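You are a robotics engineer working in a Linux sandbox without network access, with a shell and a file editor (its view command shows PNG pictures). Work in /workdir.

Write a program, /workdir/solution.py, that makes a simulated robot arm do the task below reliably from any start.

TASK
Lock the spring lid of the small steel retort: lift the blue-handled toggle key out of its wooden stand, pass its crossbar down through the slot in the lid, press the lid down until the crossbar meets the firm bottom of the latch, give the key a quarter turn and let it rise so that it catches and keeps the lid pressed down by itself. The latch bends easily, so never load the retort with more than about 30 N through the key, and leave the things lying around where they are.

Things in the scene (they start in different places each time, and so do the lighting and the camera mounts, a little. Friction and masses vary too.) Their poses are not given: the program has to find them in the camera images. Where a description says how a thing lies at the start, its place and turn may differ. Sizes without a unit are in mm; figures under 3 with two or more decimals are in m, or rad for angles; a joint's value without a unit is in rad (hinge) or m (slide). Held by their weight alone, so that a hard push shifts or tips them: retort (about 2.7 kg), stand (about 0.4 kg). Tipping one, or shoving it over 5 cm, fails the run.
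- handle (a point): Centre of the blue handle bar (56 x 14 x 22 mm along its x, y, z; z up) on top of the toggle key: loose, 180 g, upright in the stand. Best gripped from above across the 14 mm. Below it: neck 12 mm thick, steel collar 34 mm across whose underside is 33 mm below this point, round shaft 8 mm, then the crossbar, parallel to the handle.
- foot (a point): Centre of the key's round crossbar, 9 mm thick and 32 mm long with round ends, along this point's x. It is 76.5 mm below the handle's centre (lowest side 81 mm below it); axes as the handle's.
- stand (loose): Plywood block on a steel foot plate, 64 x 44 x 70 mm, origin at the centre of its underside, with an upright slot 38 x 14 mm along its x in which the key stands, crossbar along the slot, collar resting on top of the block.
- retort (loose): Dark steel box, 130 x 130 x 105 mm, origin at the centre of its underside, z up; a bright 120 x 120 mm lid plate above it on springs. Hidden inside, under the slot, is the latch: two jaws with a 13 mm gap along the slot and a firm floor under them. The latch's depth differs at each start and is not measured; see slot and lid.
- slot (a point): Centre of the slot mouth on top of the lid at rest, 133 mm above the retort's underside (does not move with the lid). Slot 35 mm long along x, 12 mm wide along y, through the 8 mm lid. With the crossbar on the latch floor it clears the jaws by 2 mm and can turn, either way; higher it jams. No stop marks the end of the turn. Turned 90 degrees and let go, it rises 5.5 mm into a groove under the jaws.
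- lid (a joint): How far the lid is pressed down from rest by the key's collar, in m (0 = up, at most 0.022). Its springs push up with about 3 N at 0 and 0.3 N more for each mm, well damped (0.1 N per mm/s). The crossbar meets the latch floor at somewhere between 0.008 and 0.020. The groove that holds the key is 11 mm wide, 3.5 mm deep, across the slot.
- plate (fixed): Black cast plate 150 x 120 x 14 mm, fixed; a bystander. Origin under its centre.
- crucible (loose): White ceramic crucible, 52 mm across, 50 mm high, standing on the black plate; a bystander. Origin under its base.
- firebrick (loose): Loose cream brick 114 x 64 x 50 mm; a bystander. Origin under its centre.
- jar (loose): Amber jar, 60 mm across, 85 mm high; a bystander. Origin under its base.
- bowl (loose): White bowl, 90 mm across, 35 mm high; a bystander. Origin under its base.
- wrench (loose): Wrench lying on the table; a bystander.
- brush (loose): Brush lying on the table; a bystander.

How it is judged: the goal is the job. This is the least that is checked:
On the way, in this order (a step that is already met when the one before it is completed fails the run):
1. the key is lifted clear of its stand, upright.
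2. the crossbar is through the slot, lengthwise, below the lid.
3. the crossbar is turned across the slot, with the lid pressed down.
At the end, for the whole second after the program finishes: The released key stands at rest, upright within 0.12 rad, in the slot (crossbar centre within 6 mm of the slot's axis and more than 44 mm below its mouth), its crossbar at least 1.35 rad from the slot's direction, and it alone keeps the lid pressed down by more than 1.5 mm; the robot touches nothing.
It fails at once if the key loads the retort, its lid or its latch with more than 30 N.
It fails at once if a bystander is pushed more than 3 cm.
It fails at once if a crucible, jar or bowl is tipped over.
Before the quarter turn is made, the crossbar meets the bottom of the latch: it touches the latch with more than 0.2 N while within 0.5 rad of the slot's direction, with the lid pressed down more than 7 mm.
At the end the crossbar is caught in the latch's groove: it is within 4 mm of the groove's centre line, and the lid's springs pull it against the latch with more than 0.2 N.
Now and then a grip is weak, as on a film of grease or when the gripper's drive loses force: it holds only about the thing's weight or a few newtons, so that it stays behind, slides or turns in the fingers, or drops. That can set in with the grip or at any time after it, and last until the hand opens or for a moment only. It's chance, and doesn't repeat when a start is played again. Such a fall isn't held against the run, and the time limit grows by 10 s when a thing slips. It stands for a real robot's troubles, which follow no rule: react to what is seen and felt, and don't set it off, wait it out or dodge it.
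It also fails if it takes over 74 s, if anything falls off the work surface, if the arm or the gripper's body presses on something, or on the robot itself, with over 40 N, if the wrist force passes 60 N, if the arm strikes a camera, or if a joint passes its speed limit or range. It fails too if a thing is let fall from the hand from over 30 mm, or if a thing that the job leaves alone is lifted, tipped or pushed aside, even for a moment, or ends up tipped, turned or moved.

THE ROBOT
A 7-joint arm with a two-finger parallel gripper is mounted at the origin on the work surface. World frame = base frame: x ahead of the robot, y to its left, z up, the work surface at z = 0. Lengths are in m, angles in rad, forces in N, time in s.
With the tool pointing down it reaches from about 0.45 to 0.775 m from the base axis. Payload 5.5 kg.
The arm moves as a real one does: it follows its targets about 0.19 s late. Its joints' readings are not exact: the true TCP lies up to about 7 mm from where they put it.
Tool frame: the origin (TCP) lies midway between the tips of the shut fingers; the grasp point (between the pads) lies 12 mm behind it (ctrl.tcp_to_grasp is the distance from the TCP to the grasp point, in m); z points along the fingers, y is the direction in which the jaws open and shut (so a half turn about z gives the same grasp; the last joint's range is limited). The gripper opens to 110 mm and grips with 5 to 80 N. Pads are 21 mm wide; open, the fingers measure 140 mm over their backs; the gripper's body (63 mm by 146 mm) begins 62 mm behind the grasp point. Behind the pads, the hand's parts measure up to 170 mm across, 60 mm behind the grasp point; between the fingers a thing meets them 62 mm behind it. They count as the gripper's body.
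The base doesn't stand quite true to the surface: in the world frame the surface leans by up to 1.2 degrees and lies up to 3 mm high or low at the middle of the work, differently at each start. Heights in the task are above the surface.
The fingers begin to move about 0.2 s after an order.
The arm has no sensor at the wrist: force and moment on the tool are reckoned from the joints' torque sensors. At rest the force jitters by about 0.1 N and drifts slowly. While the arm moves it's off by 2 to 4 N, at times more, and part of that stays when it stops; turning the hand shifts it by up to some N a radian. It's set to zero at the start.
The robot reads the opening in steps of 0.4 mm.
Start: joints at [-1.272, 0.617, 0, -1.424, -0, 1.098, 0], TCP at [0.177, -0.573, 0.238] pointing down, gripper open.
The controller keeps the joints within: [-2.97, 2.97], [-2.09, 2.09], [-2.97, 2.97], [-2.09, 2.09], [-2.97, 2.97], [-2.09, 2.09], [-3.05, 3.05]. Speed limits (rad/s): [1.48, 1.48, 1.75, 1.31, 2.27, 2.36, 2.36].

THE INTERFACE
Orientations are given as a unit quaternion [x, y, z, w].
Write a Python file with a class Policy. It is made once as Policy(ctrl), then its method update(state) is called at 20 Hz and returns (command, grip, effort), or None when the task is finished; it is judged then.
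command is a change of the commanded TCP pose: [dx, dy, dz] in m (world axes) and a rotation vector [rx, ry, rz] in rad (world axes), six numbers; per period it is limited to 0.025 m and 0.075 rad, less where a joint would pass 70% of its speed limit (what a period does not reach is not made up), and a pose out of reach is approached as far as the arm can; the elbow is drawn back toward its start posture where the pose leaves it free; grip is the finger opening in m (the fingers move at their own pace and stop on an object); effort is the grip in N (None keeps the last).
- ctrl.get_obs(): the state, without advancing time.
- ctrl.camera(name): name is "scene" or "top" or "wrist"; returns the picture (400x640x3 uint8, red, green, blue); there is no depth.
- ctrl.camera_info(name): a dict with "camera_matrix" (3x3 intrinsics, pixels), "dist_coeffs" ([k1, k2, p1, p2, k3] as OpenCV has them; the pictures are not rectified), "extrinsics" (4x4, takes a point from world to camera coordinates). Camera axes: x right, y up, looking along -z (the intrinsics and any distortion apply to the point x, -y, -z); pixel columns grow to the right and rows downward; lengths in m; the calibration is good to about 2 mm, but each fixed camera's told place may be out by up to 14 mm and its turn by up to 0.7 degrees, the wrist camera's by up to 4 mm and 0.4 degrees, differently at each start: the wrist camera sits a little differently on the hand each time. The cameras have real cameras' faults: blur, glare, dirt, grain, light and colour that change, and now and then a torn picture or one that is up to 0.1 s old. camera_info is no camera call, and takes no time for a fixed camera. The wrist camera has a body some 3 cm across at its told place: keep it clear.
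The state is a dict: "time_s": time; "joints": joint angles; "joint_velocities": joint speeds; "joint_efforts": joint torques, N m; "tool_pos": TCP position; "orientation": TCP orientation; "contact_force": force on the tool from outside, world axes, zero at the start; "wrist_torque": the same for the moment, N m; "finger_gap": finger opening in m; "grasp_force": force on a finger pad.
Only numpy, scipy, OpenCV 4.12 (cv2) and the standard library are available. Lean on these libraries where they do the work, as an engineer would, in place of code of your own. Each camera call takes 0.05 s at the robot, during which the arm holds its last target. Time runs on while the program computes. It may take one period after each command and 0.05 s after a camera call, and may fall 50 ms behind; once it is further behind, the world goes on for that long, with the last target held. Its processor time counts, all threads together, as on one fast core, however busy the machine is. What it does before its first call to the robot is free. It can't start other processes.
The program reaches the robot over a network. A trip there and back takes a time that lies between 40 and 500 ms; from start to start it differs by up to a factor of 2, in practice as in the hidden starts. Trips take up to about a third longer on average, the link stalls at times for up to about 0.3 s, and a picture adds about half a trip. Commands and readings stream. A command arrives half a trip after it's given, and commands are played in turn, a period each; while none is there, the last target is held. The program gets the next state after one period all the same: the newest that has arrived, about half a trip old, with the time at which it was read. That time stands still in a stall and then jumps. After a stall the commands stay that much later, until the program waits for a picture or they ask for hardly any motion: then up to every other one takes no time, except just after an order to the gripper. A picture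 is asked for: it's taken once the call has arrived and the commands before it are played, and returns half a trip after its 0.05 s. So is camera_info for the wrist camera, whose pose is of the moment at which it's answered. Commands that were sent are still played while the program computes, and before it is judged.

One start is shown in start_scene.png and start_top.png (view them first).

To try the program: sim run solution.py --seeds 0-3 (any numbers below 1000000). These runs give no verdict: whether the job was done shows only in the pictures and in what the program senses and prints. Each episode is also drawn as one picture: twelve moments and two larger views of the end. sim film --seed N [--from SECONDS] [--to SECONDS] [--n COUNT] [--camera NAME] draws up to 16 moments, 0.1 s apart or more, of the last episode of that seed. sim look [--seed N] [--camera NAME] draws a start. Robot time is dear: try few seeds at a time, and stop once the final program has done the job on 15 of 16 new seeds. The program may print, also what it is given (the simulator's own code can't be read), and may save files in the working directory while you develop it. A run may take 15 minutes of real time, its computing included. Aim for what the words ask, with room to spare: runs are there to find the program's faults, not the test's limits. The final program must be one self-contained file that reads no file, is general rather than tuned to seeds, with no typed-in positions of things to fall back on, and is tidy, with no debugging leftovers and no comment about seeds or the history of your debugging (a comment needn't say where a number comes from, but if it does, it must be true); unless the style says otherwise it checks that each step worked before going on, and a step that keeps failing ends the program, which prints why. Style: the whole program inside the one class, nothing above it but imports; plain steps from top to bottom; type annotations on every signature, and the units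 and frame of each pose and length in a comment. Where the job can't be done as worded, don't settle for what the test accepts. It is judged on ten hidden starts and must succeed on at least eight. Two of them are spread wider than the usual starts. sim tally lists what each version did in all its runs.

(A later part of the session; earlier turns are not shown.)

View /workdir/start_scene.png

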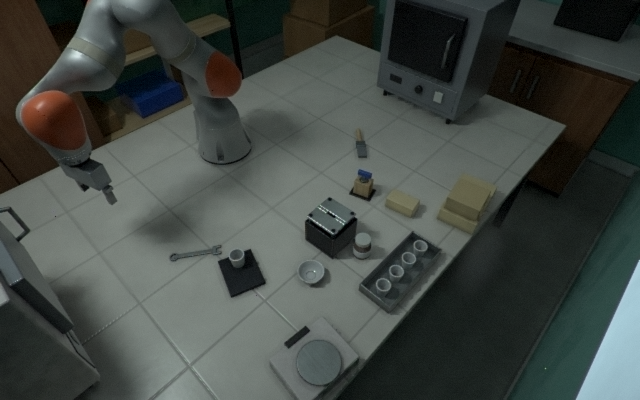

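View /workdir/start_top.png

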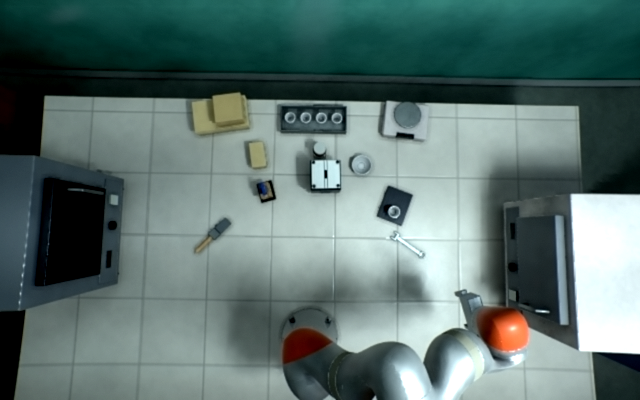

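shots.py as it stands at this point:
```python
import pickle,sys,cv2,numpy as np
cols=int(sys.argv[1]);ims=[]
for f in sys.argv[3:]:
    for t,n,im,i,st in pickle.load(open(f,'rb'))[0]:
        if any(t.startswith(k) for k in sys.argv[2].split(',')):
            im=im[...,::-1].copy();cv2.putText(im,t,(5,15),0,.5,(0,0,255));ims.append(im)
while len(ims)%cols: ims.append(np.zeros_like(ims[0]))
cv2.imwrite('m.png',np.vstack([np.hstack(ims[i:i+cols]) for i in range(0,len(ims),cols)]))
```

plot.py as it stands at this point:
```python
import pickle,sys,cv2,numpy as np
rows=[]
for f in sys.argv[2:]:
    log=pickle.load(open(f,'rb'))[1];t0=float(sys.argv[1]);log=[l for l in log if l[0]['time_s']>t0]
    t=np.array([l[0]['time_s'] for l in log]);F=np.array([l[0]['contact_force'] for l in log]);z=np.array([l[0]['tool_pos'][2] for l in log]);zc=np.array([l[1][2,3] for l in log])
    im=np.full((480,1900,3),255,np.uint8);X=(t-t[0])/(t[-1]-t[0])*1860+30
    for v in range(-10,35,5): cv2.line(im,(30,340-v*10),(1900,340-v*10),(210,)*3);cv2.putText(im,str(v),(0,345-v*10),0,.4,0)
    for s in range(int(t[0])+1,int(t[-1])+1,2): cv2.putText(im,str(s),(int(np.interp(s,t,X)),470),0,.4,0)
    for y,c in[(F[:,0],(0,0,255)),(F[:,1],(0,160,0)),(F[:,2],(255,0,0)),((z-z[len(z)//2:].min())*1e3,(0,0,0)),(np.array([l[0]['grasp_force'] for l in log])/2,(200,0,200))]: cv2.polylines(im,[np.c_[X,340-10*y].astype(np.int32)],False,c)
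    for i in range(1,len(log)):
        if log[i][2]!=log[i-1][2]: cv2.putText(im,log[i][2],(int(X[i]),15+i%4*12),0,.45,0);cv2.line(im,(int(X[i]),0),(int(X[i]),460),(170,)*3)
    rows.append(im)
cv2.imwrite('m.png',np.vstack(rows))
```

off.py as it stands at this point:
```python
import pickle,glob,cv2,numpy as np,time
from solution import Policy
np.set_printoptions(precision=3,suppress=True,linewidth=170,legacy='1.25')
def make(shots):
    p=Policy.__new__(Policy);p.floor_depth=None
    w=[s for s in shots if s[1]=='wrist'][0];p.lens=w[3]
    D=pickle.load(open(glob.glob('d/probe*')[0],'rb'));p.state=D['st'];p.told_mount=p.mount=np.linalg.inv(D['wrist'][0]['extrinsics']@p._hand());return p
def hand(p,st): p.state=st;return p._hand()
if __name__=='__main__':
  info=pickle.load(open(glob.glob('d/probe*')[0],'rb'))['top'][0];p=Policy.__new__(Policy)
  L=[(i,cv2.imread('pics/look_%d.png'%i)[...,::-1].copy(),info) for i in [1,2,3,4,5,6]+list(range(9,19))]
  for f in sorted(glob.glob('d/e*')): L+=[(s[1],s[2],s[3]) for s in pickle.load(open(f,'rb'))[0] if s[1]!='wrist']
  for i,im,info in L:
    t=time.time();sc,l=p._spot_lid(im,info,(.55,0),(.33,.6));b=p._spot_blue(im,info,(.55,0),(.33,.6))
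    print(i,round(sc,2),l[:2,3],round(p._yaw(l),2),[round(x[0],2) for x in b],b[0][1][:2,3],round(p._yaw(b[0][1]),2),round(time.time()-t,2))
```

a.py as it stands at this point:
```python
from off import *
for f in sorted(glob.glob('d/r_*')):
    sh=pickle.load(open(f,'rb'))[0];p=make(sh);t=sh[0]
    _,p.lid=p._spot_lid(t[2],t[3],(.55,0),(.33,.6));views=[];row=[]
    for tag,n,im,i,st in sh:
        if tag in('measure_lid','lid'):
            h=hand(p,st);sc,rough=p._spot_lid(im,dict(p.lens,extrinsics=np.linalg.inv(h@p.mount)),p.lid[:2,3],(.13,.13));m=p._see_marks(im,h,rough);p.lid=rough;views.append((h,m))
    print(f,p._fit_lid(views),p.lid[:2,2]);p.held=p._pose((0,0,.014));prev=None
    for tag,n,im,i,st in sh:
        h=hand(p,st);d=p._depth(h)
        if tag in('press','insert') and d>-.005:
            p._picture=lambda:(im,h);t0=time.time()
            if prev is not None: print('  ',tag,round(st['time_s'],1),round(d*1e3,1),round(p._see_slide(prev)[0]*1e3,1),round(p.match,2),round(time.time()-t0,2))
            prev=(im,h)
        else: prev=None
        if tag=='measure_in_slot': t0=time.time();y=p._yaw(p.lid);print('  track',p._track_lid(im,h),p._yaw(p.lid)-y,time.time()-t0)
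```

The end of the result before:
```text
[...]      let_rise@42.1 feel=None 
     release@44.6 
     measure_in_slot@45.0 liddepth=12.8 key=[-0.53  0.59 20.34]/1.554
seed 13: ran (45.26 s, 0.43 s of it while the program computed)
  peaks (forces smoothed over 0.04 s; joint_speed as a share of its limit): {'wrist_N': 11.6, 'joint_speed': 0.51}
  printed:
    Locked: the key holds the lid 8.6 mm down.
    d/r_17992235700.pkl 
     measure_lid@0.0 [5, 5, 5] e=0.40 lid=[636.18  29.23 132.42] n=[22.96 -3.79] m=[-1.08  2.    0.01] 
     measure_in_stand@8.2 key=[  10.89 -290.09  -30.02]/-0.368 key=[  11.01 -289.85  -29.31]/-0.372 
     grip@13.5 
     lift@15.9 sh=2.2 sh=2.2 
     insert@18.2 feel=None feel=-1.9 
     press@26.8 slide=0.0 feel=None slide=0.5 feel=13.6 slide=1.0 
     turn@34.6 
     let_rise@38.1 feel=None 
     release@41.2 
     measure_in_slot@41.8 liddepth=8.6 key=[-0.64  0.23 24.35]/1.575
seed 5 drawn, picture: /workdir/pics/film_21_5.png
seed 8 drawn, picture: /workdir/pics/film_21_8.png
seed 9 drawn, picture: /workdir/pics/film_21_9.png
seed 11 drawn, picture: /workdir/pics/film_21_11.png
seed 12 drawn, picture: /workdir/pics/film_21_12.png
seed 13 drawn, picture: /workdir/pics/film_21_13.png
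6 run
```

```bash
cd /workdir; python3 -c "
import pickle,glob,numpy as np
np.set_printoptions(precision=3,suppress=True,linewidth=200)
log=pickle.load(open('d/r_17992235203.pkl','rb'))[1]
for st,T,tag in log[150::10]:print(tag,'%.2f'%st['time_s'],st['tool_pos'],T[:3,3],st['joints'])
log=pickle.load(open('d/r_17992235504.pkl','rb'))[1]
for st,T,tag in log:
  if 32.8<st['time_s']<34.2:print(tag,'%.2f'%st['time_s'],st['contact_force'],st['grasp_force'],st['finger_gap'],st['joints'][6])
"; python3 shots.py 4 measure_in d/r_17992235519.pkl d/r_17992235504.pkl; cp m.png m2.png; python3 plot.py 18 d/r_17992235410.pkl d/r_17992235504.pkl d/r_17992235519.pkl d/r_17992235700.pkl
```

View /workdir/m.png

View /workdir/m2.png

```text
measure_in_stand 9.08 [0.4   0.028 0.228] [0.368 0.123 0.216] [-0.224  0.238  0.329 -2.042 -0.097  0.874 -1.049]
measure_in_stand 9.59 [0.35  0.167 0.213] [0.325 0.191 0.199] [ 0.102  0.245  0.383 -2.092 -0.119  0.825 -0.507]
measure_in_stand 10.07 [0.341 0.199 0.182] [0.325 0.191 0.162] [ 0.195  0.327  0.381 -2.093 -0.17   0.758 -0.345]
measure_in_stand 10.59 [0.343 0.2   0.169] [0.325 0.191 0.162] [ 0.206  0.361  0.373 -2.093 -0.189  0.729 -0.329]
measure_in_stand 11.07 [0.343 0.201 0.169] [0.325 0.191 0.162] [ 0.206  0.361  0.373 -2.093 -0.189  0.729 -0.329]
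measure_in_stand 11.58 [0.343 0.201 0.169] [0.332 0.195 0.165] [ 0.206  0.361  0.373 -2.093 -0.189  0.729 -0.329]
measure_in_stand 12.09 [0.343 0.201 0.168] [0.325 0.191 0.162] [ 0.222  0.361  0.355 -2.092 -0.18   0.728 -0.335]
measure_in_stand 12.58 [0.343 0.201 0.168] [0.325 0.191 0.162] [ 0.222  0.36   0.355 -2.093 -0.18   0.727 -0.335]
measure_in_stand 13.09 [0.343 0.201 0.168] [0.325 0.191 0.162] [ 0.222  0.36   0.355 -2.093 -0.18   0.727 -0.335]
measure_in_stand 13.58 [0.349 0.204 0.17 ] [0.325 0.191 0.162] [ 0.226  0.37   0.352 -2.071 -0.18   0.744 -0.337]
measure_in_stand 14.08 [0.343 0.201 0.168] [0.325 0.191 0.162] [ 0.237  0.36   0.338 -2.093 -0.172  0.725 -0.342]
measure_in_stand 14.58 [0.343 0.201 0.168] [0.325 0.191 0.162] [ 0.237  0.359  0.338 -2.093 -0.172  0.725 -0.342]
measure_in_stand 15.08 [0.343 0.201 0.168] [0.325 0.191 0.162] [ 0.237  0.359  0.338 -2.093 -0.172  0.725 -0.342]
press 32.82 [-3.029  2.506  4.454] 29.946276247501373 0.013986 -0.252266988457063
press 32.86 [-2.302  2.577  4.241] 29.946710765361786 0.013986 -0.2522158577087928
press 32.92 [-2.102  2.165  3.813] 29.946766197681427 0.013986 -0.25216957967539627
turn 33.17 [-1.949  1.671  3.969] 29.946392476558685 0.013986 -0.25210529795001235
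turn 33.23 [-1.737  1.472  3.86 ] 19.936935603618622 0.013986 -0.2521638929072578
turn 33.27 [-1.911  1.625  3.656] 19.95365470647812 0.013986 -0.2520941650661288
turn 33.33 [-2.099  2.224  3.359] 19.954111576080322 0.013986 -0.2500728241407245
turn 33.38 [-2.543  2.046  3.188] 19.953993558883667 0.013986 -0.24540244582559945
turn 33.43 [-1.929  1.065  0.466] 19.960928857326508 0.013986 -0.23557120161642175
turn 33.48 [-1.96  1.42 -0.93] 6.801955550909042 0.013986 -0.22672868121508077
turn 33.53 [-0.975  1.494  0.105] 5.345077961683273 0.013986 -0.21244835717348476
turn 33.56 [-0.864  1.367  0.36 ] 5.269636809825897 0.013986 -0.2058299613179581
turn 33.63 [-1.437  2.131  0.646] 5.232286378741264 0.013986 -0.18707013397238334
turn 33.67 [-0.953  2.139  0.594] 5.230957344174385 0.013986 -0.18161846935654197
turn 33.73 [-1.28   2.069  0.635] 5.230642184615135 0.013986 -0.18189731507210669
turn 33.77 [-1.205  1.81   0.327] 5.230612009763718 0.013986 -0.18610302726879813
turn 33.83 [-1.282  1.439  0.161] 5.230448618531227 0.013986 -0.19591794863681272
turn 33.88 [-1.697  1.917 -0.041] 5.230382010340691 0.013986 -0.20693229923970577
turn 33.93 [-2.028  1.788  0.227] 5.230649337172508 0.013986 -0.21900063609589213
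turn 33.98 [-2.221  1.789 -0.018] 5.230677947402 0.013986 -0.2281453920566382
turn 34.03 [-2.742  1.639 -0.687] 5.230649560689926 0.013986 -0.23746150727025792
turn 34.08 [-2.224  1.175 -0.185] 5.2306462079286575 0.013986 -0.24248766304104746
release 34.12 [-1.95   1.359 -0.622] 5.2305954694747925 0.013986 -0.24529844546260404
release 34.17 [-2.053  1.311 -0.949] 5.23057647049427 0.013986 -0.2473443081059804
```

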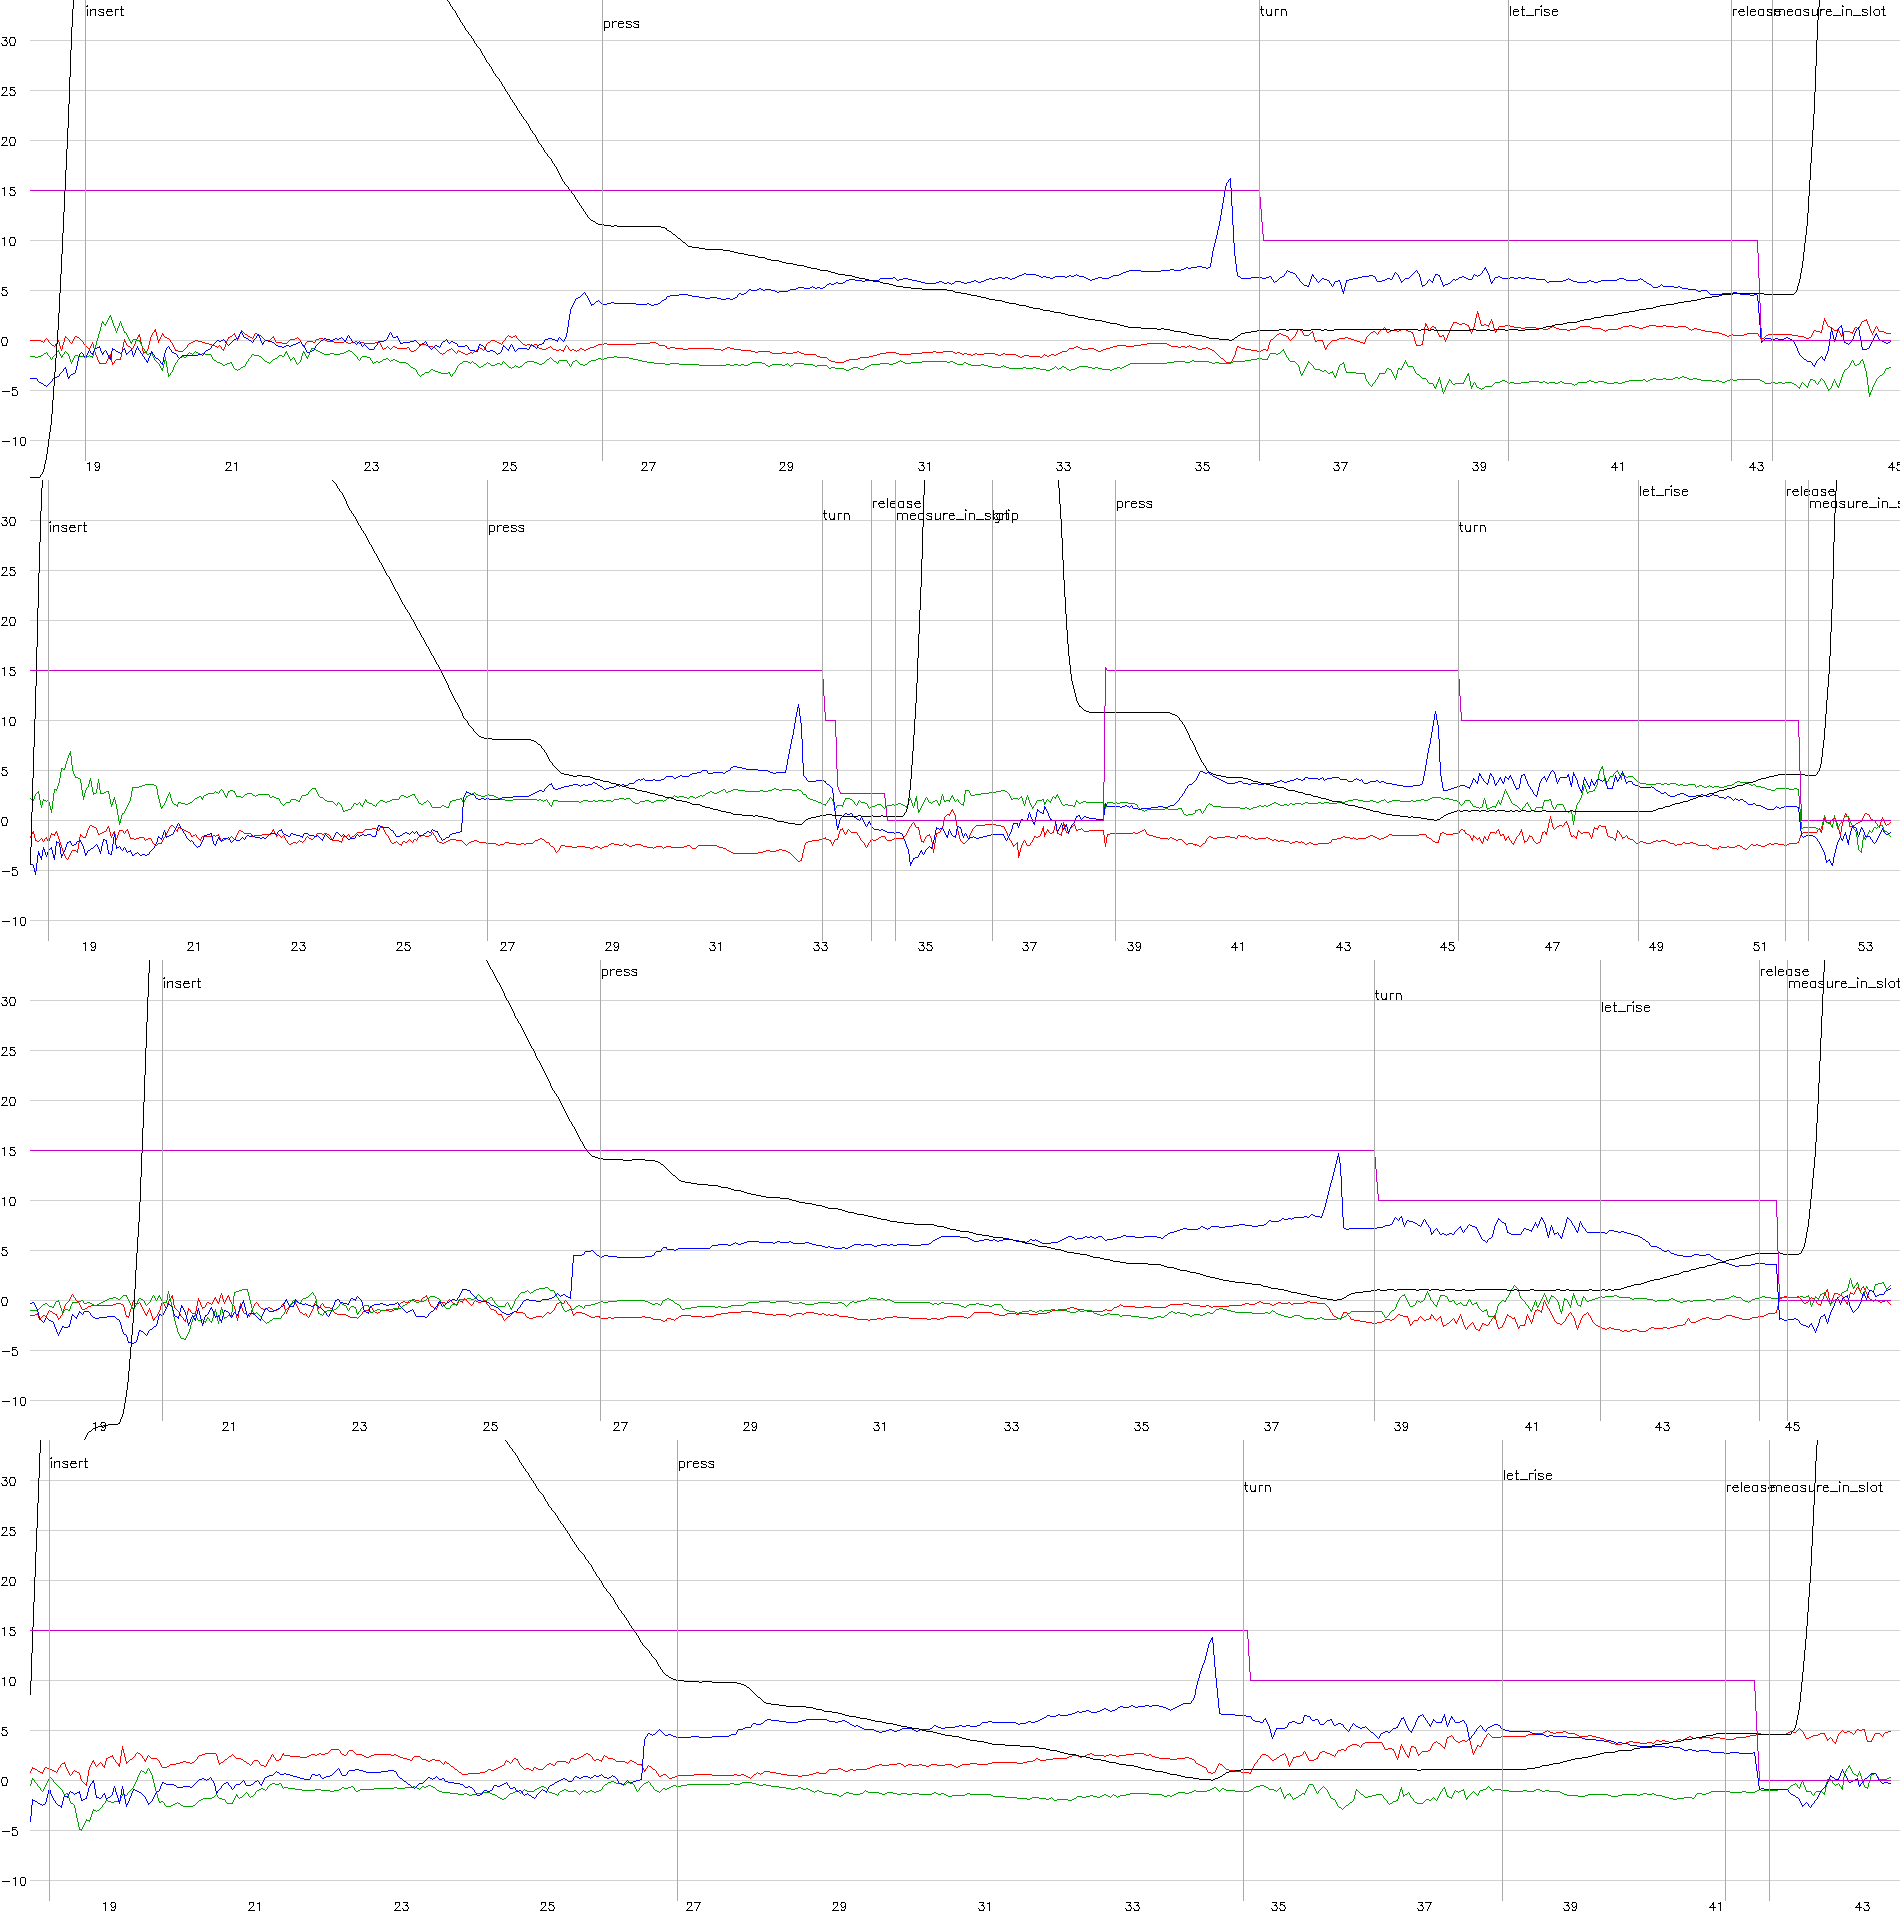

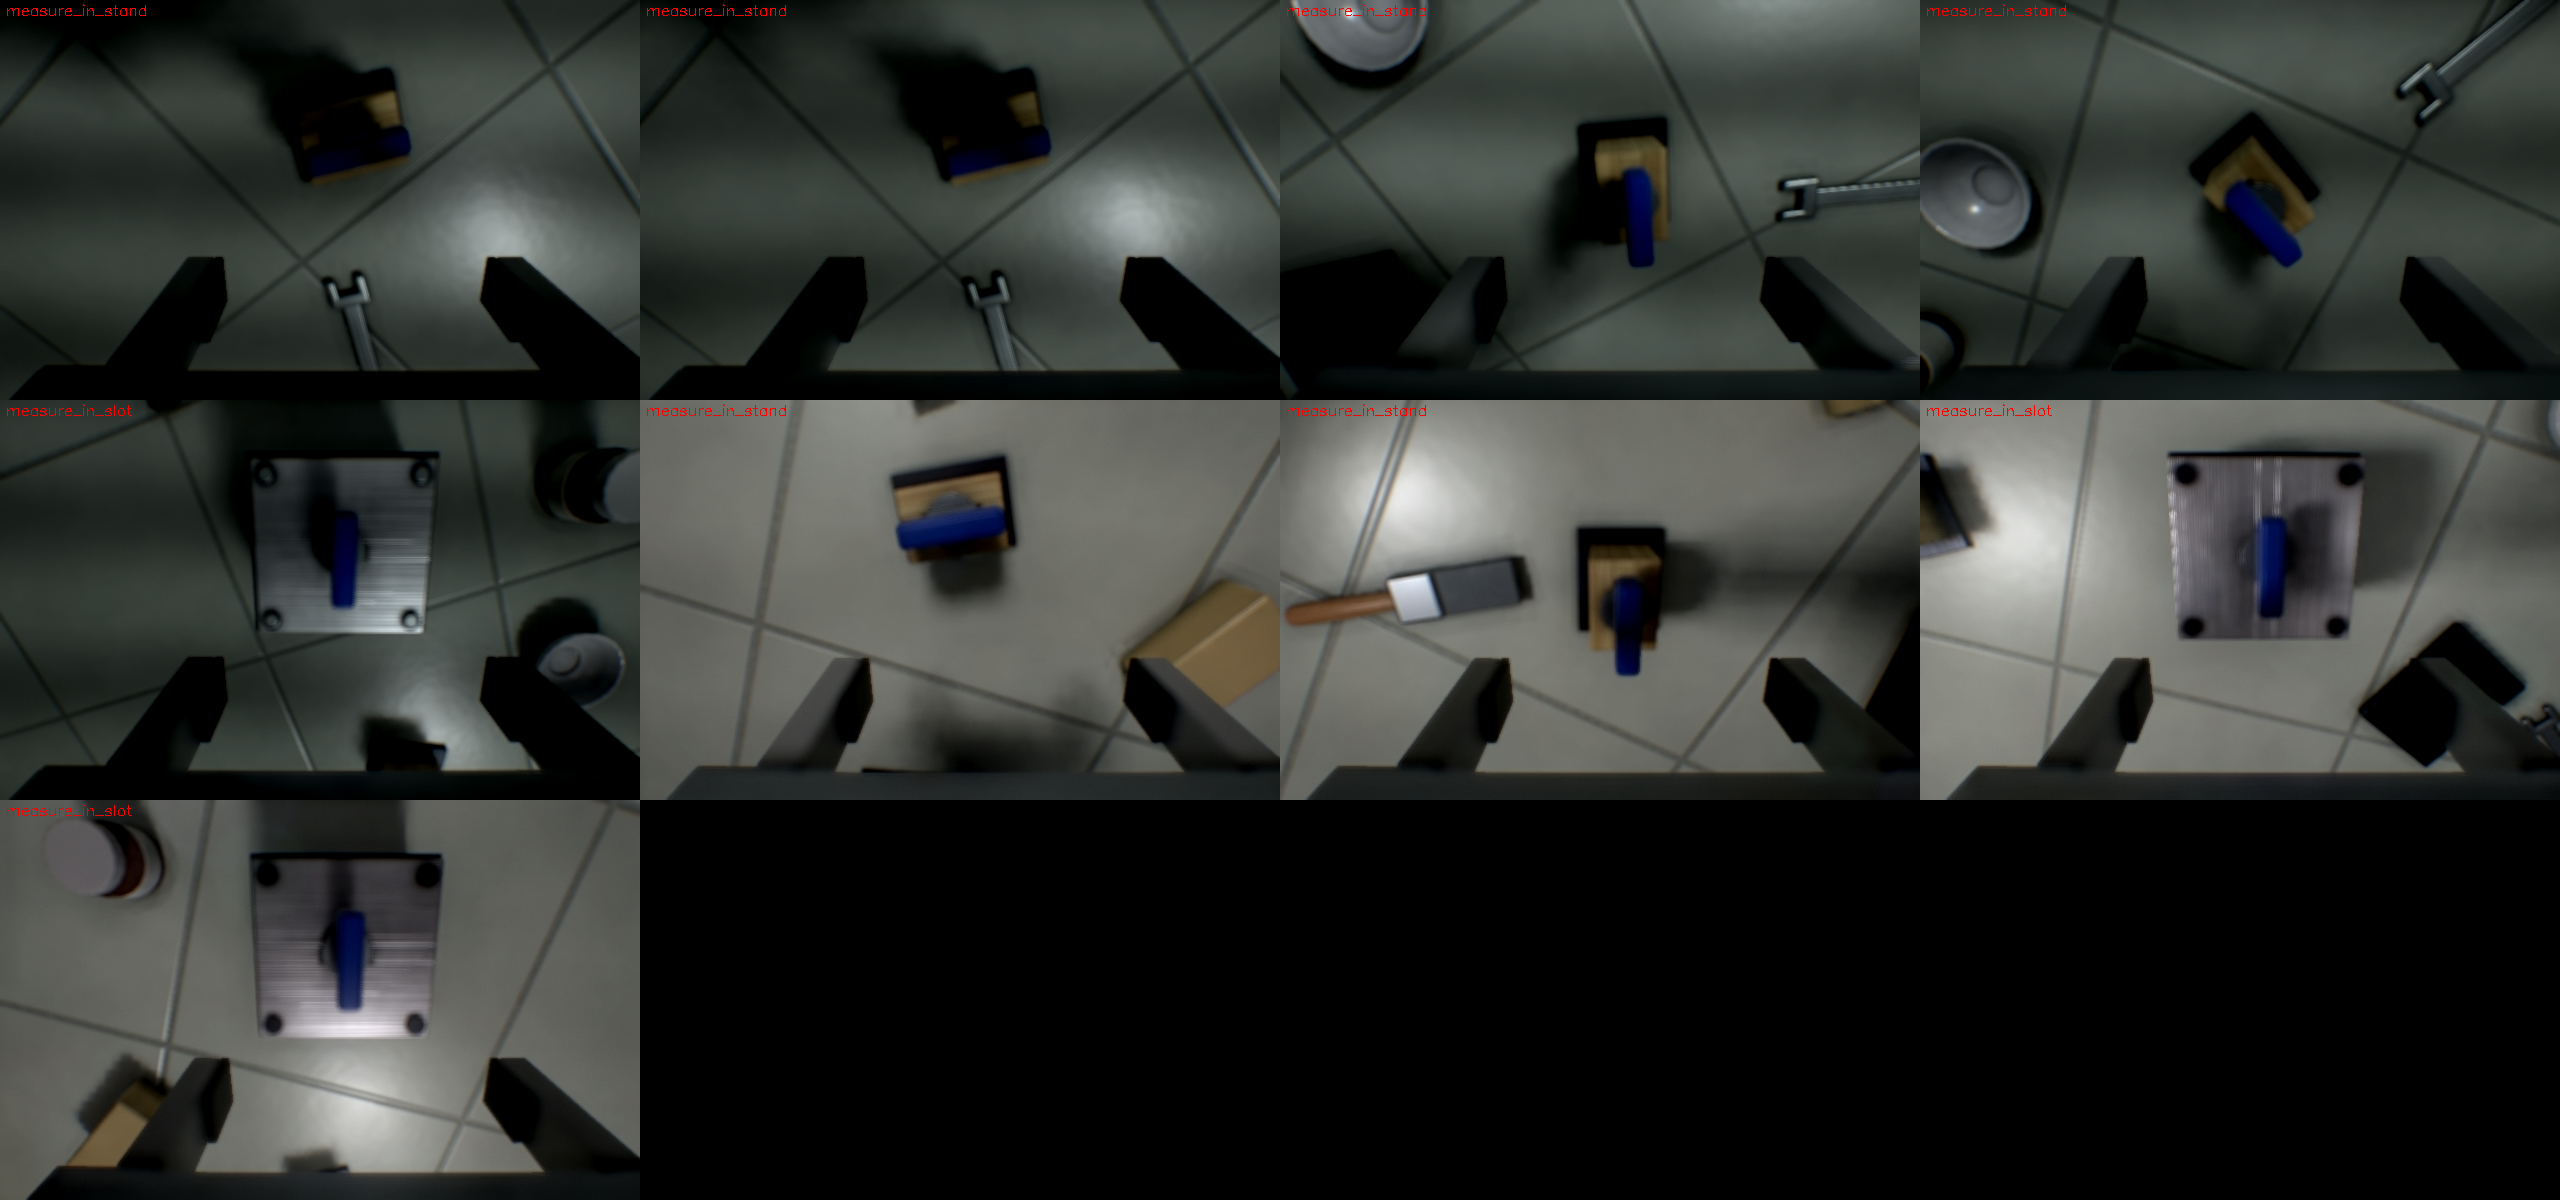

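```bash
cd /workdir; for s in $(seq 100 159); do sim look --seed $s --camera top; done | awk '{print $2}' > looks.txt; cat > a.py <<'E'
from off import *
info=pickle.load(open(glob.glob('d/probe*')[0],'rb'))['top'][0];p=Policy.__new__(Policy);R=[]
for i,f in enumerate(open('looks.txt').read().split()):
    im=cv2.imread(f)[...,::-1].copy()
    sc,l=p._spot_lid(im,info,(.55,0),(.33,.6));b=p._spot_blue(im,info,(.55,0),(.33,.6));k=b[0][1]
    R.append((np.hypot(*k[:2,3]),100+i,round(sc,2),l[:2,3],round(p._yaw(l),2),[round(x[0],2) for x in b[:2]],k[:2,3],round(p._off_outward(p._facing_out(k)),2),np.linalg.norm(k[:2,3]-l[:2,3]).round(3)))
for r in sorted(R,key=lambda r:r[0]):print('%.3f'%r[0],*r[1:])
E
python3 a.py
```

```text
0.459 114 0.78 [ 0.49  -0.168] 0.17 [0.6, 0.14] [0.43  0.158] -0.37 0.332
0.467 104 0.79 [ 0.514 -0.087] -0.38 [0.6, 0.1] [0.425 0.192] -0.55 0.293
0.475 146 0.68 [0.556 0.099] -0.17 [0.5, 0.1] [ 0.435 -0.191] 0.77 0.314
0.477 145 0.79 [ 0.472 -0.048] -0.31 [0.46, 0.08] [ 0.385 -0.282] 0.9 0.25
0.483 135 0.67 [ 0.478 -0.003] 0.45 [0.38, 0.16] [0.394 0.278] -0.6 0.294
0.487 141 0.79 [0.481 0.036] -0.31 [0.48, 0.1] [ 0.401 -0.277] 0.32 0.323
0.489 117 0.76 [0.544 0.006] -0.17 [0.61, 0.1] [ 0.429 -0.235] 0.39 0.267
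0.496 120 0.76 [ 0.532 -0.123] 0.17 [0.54, 0.11] [0.453 0.202] -0.46 0.335
0.516 137 0.73 [ 0.571 -0.108] 0.1 [0.43, 0.07] [0.481 0.187] -0.55 0.309
0.517 159 0.72 [ 0.508 -0.042] -0.24 [0.6, 0.12] [ 0.396 -0.332] 1.22 0.311
0.518 109 0.74 [ 0.541 -0.078] -0.17 [0.44, 0.12] [0.495 0.154] -0.33 0.237
0.518 108 0.69 [ 0.493 -0.06 ] -0.17 [0.47, 0.07] [ 0.388 -0.344] 1.16 0.303
0.523 128 0.81 [0.52  0.027] -0.1 [0.62, 0.15] [0.42  0.311] -0.18 0.301
0.523 121 0.73 [ 0.517 -0.015] 0.1 [0.53, 0.1] [ 0.428 -0.3  ] 0.45 0.299
0.525 134 0.76 [0.52  0.033] 0.31 [0.61, 0.14] [0.408 0.331] -0.52 0.318
0.529 125 0.77 [0.577 0.084] -0.31 [0.43, 0.04] [ 0.48  -0.221] 0.99 0.32
0.537 126 0.74 [0.484 0.102] 0.45 [0.35, 0.09] [0.436 0.313] -0.09 0.217
0.539 148 0.71 [0.565 0.09 ] 0.17 [0.64, 0.14] [ 0.508 -0.182] -0.04 0.278
0.539 155 0.72 [0.553 0.093] 0.1 [0.58, 0.19] [ 0.489 -0.227] 0.87 0.326
0.546 122 0.68 [ 0.592 -0.162] -0.31 [0.48, 0.07] [0.527 0.144] -0.75 0.313
0.548 107 0.73 [ 0.529 -0.084] 0.24 [0.5, 0.15] [ 0.432 -0.336] 1.25 0.27
0.549 152 0.8 [0.484 0.003] 0.03 [0.55, 0.09] [0.446 0.32 ] -0.75 0.319
0.552 115 0.73 [0.589 0.045] 0.31 [0.49, 0.08] [ 0.491 -0.252] 0.41 0.313
0.552 110 0.65 [0.553 0.024] -0.03 [0.55, 0.08] [0.443 0.329] -0.36 0.325
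0.555 144 0.74 [ 0.514 -0.09 ] -0.38 [0.48, 0.11] [ 0.433 -0.347] 1.11 0.27
0.557 138 0.78 [0.568 0.   ] 0.45 [0.56, 0.18] [ 0.473 -0.295] 0.22 0.31
0.566 133 0.59 [ 0.535 -0.078] 0.1 [0.6, 0.14] [ 0.445 -0.35 ] 1.1 0.286
0.567 119 0.73 [0.58  0.021] -0.38 [0.45, 0.09] [0.509 0.251] -1.01 0.24
0.571 131 0.79 [0.553 0.042] -0.38 [0.61, 0.14] [0.458 0.341] -0.4 0.313
0.572 157 0.84 [0.511 0.018] -0.31 [0.46, 0.11] [ 0.496 -0.284] 0.79 0.303
0.572 149 0.7 [ 0.487 -0.078] 0.24 [0.53, 0.13] [ 0.465 -0.334] 1.21 0.257
0.580 113 0.76 [ 0.499 -0.147] 0.1 [0.47, 0.15] [ 0.442 -0.376] 0.3 0.236
0.581 116 0.76 [ 0.508 -0.03 ] 0.45 [0.26, 0.11] [ 0.463 -0.351] 0.7 0.324
0.586 130 0.71 [0.478 0.063] -0.1 [0.4, 0.17] [0.45  0.376] -0.65 0.314
0.613 147 0.64 [ 0.661 -0.057] 0.03 [0.51, 0.11] [0.585 0.182] -0.09 0.251
0.615 156 0.71 [ 0.49 -0.18] -0.38 [0.36, 0.1] [ 0.439 -0.431] 1.1 0.256
0.619 158 0.78 [ 0.505 -0.075] 0.1 [0.43, 0.05] [ 0.501 -0.365] 0.4 0.29
0.628 111 0.74 [ 0.613 -0.111] 0.17 [0.63, 0.12] [0.602 0.177] 0.34 0.289
0.628 142 0.73 [ 0.583 -0.123] 0.45 [0.55, 0.1] [0.588 0.222] -0.65 0.345
0.628 106 0.69 [ 0.625 -0.018] -0.03 [0.45, 0.1] [0.564 0.278] -0.75 0.302
0.629 102 0.72 [0.571 0.057] -0.17 [0.38, 0.12] [ 0.582 -0.237] 0.38 0.294
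0.630 100 0.73 [0.538 0.123] -0.45 [0.55, 0.07] [0.491 0.394] -0.17 0.275
0.638 132 0.69 [0.589 0.012] 0.38 [0.24, 0.09] [0.581 0.264] 0.15 0.252
0.639 101 0.75 [ 0.607 -0.048] 0.03 [0.45, 0.12] [ 0.548 -0.329] 0.35 0.287
0.642 112 0.69 [ 0.652 -0.006] -0.52 [0.48, 0.07] [0.596 0.238] -0.6 0.251
0.654 118 0.69 [0.691 0.039] -0.24 [0.37, 0.05] [ 0.599 -0.262] 0.97 0.314
0.656 123 0.76 [ 0.601 -0.15 ] -0.31 [0.23, 0.12] [ 0.551 -0.356] 0.3 0.212
0.659 143 0.72 [0.655 0.078] 0.17 [0.5, 0.09] [ 0.6   -0.271] -0.09 0.353
0.664 105 0.74 [ 0.607 -0.054] -0.03 [0.47, 0.07] [ 0.535 -0.393] 0.71 0.347
0.669 127 0.75 [ 0.646 -0.042] 0.38 [0.33, 0.07] [0.612 0.271] -0.09 0.314
0.675 150 0.7 [ 0.622 -0.006] -0.17 [0.35, 0.05] [0.628 0.247] -0.74 0.253
0.678 129 0.78 [ 0.568 -0.123] 0.38 [0.51, 0.12] [ 0.558 -0.385] 0.39 0.262
0.684 151 0.72 [0.625 0.081] 0.17 [0.08, 0.08] [0.577 0.368] -0.1 0.291
0.684 103 0.72 [0.586 0.087] 0.38 [0.47, 0.12] [0.575 0.371] -0.35 0.284
0.686 124 0.7 [0.649 0.081] 0.24 [0.5, 0.09] [0.584 0.36 ] -0.42 0.287
0.689 140 0.56 [ 0.697 -0.009] -0.24 [0.49, 0.08] [0.636 0.266] -0.69 0.282
0.691 154 0.69 [ 0.655 -0.012] -0.31 [0.46, 0.16] [ 0.614 -0.318] 0.92 0.309
0.695 139 0.7 [ 0.643 -0.069] -0.45 [0.31, 0.09] [ 0.609 -0.335] 0.16 0.268
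0.699 136 0.6 [ 0.649 -0.147] -0.1 [0.49, 0.21] [ 0.597 -0.364] 0.13 0.223
0.712 153 0.64 [ 0.694 -0.03 ] 0.31 [0.55, 0.06] [ 0.629 -0.333] 0.58 0.31
```

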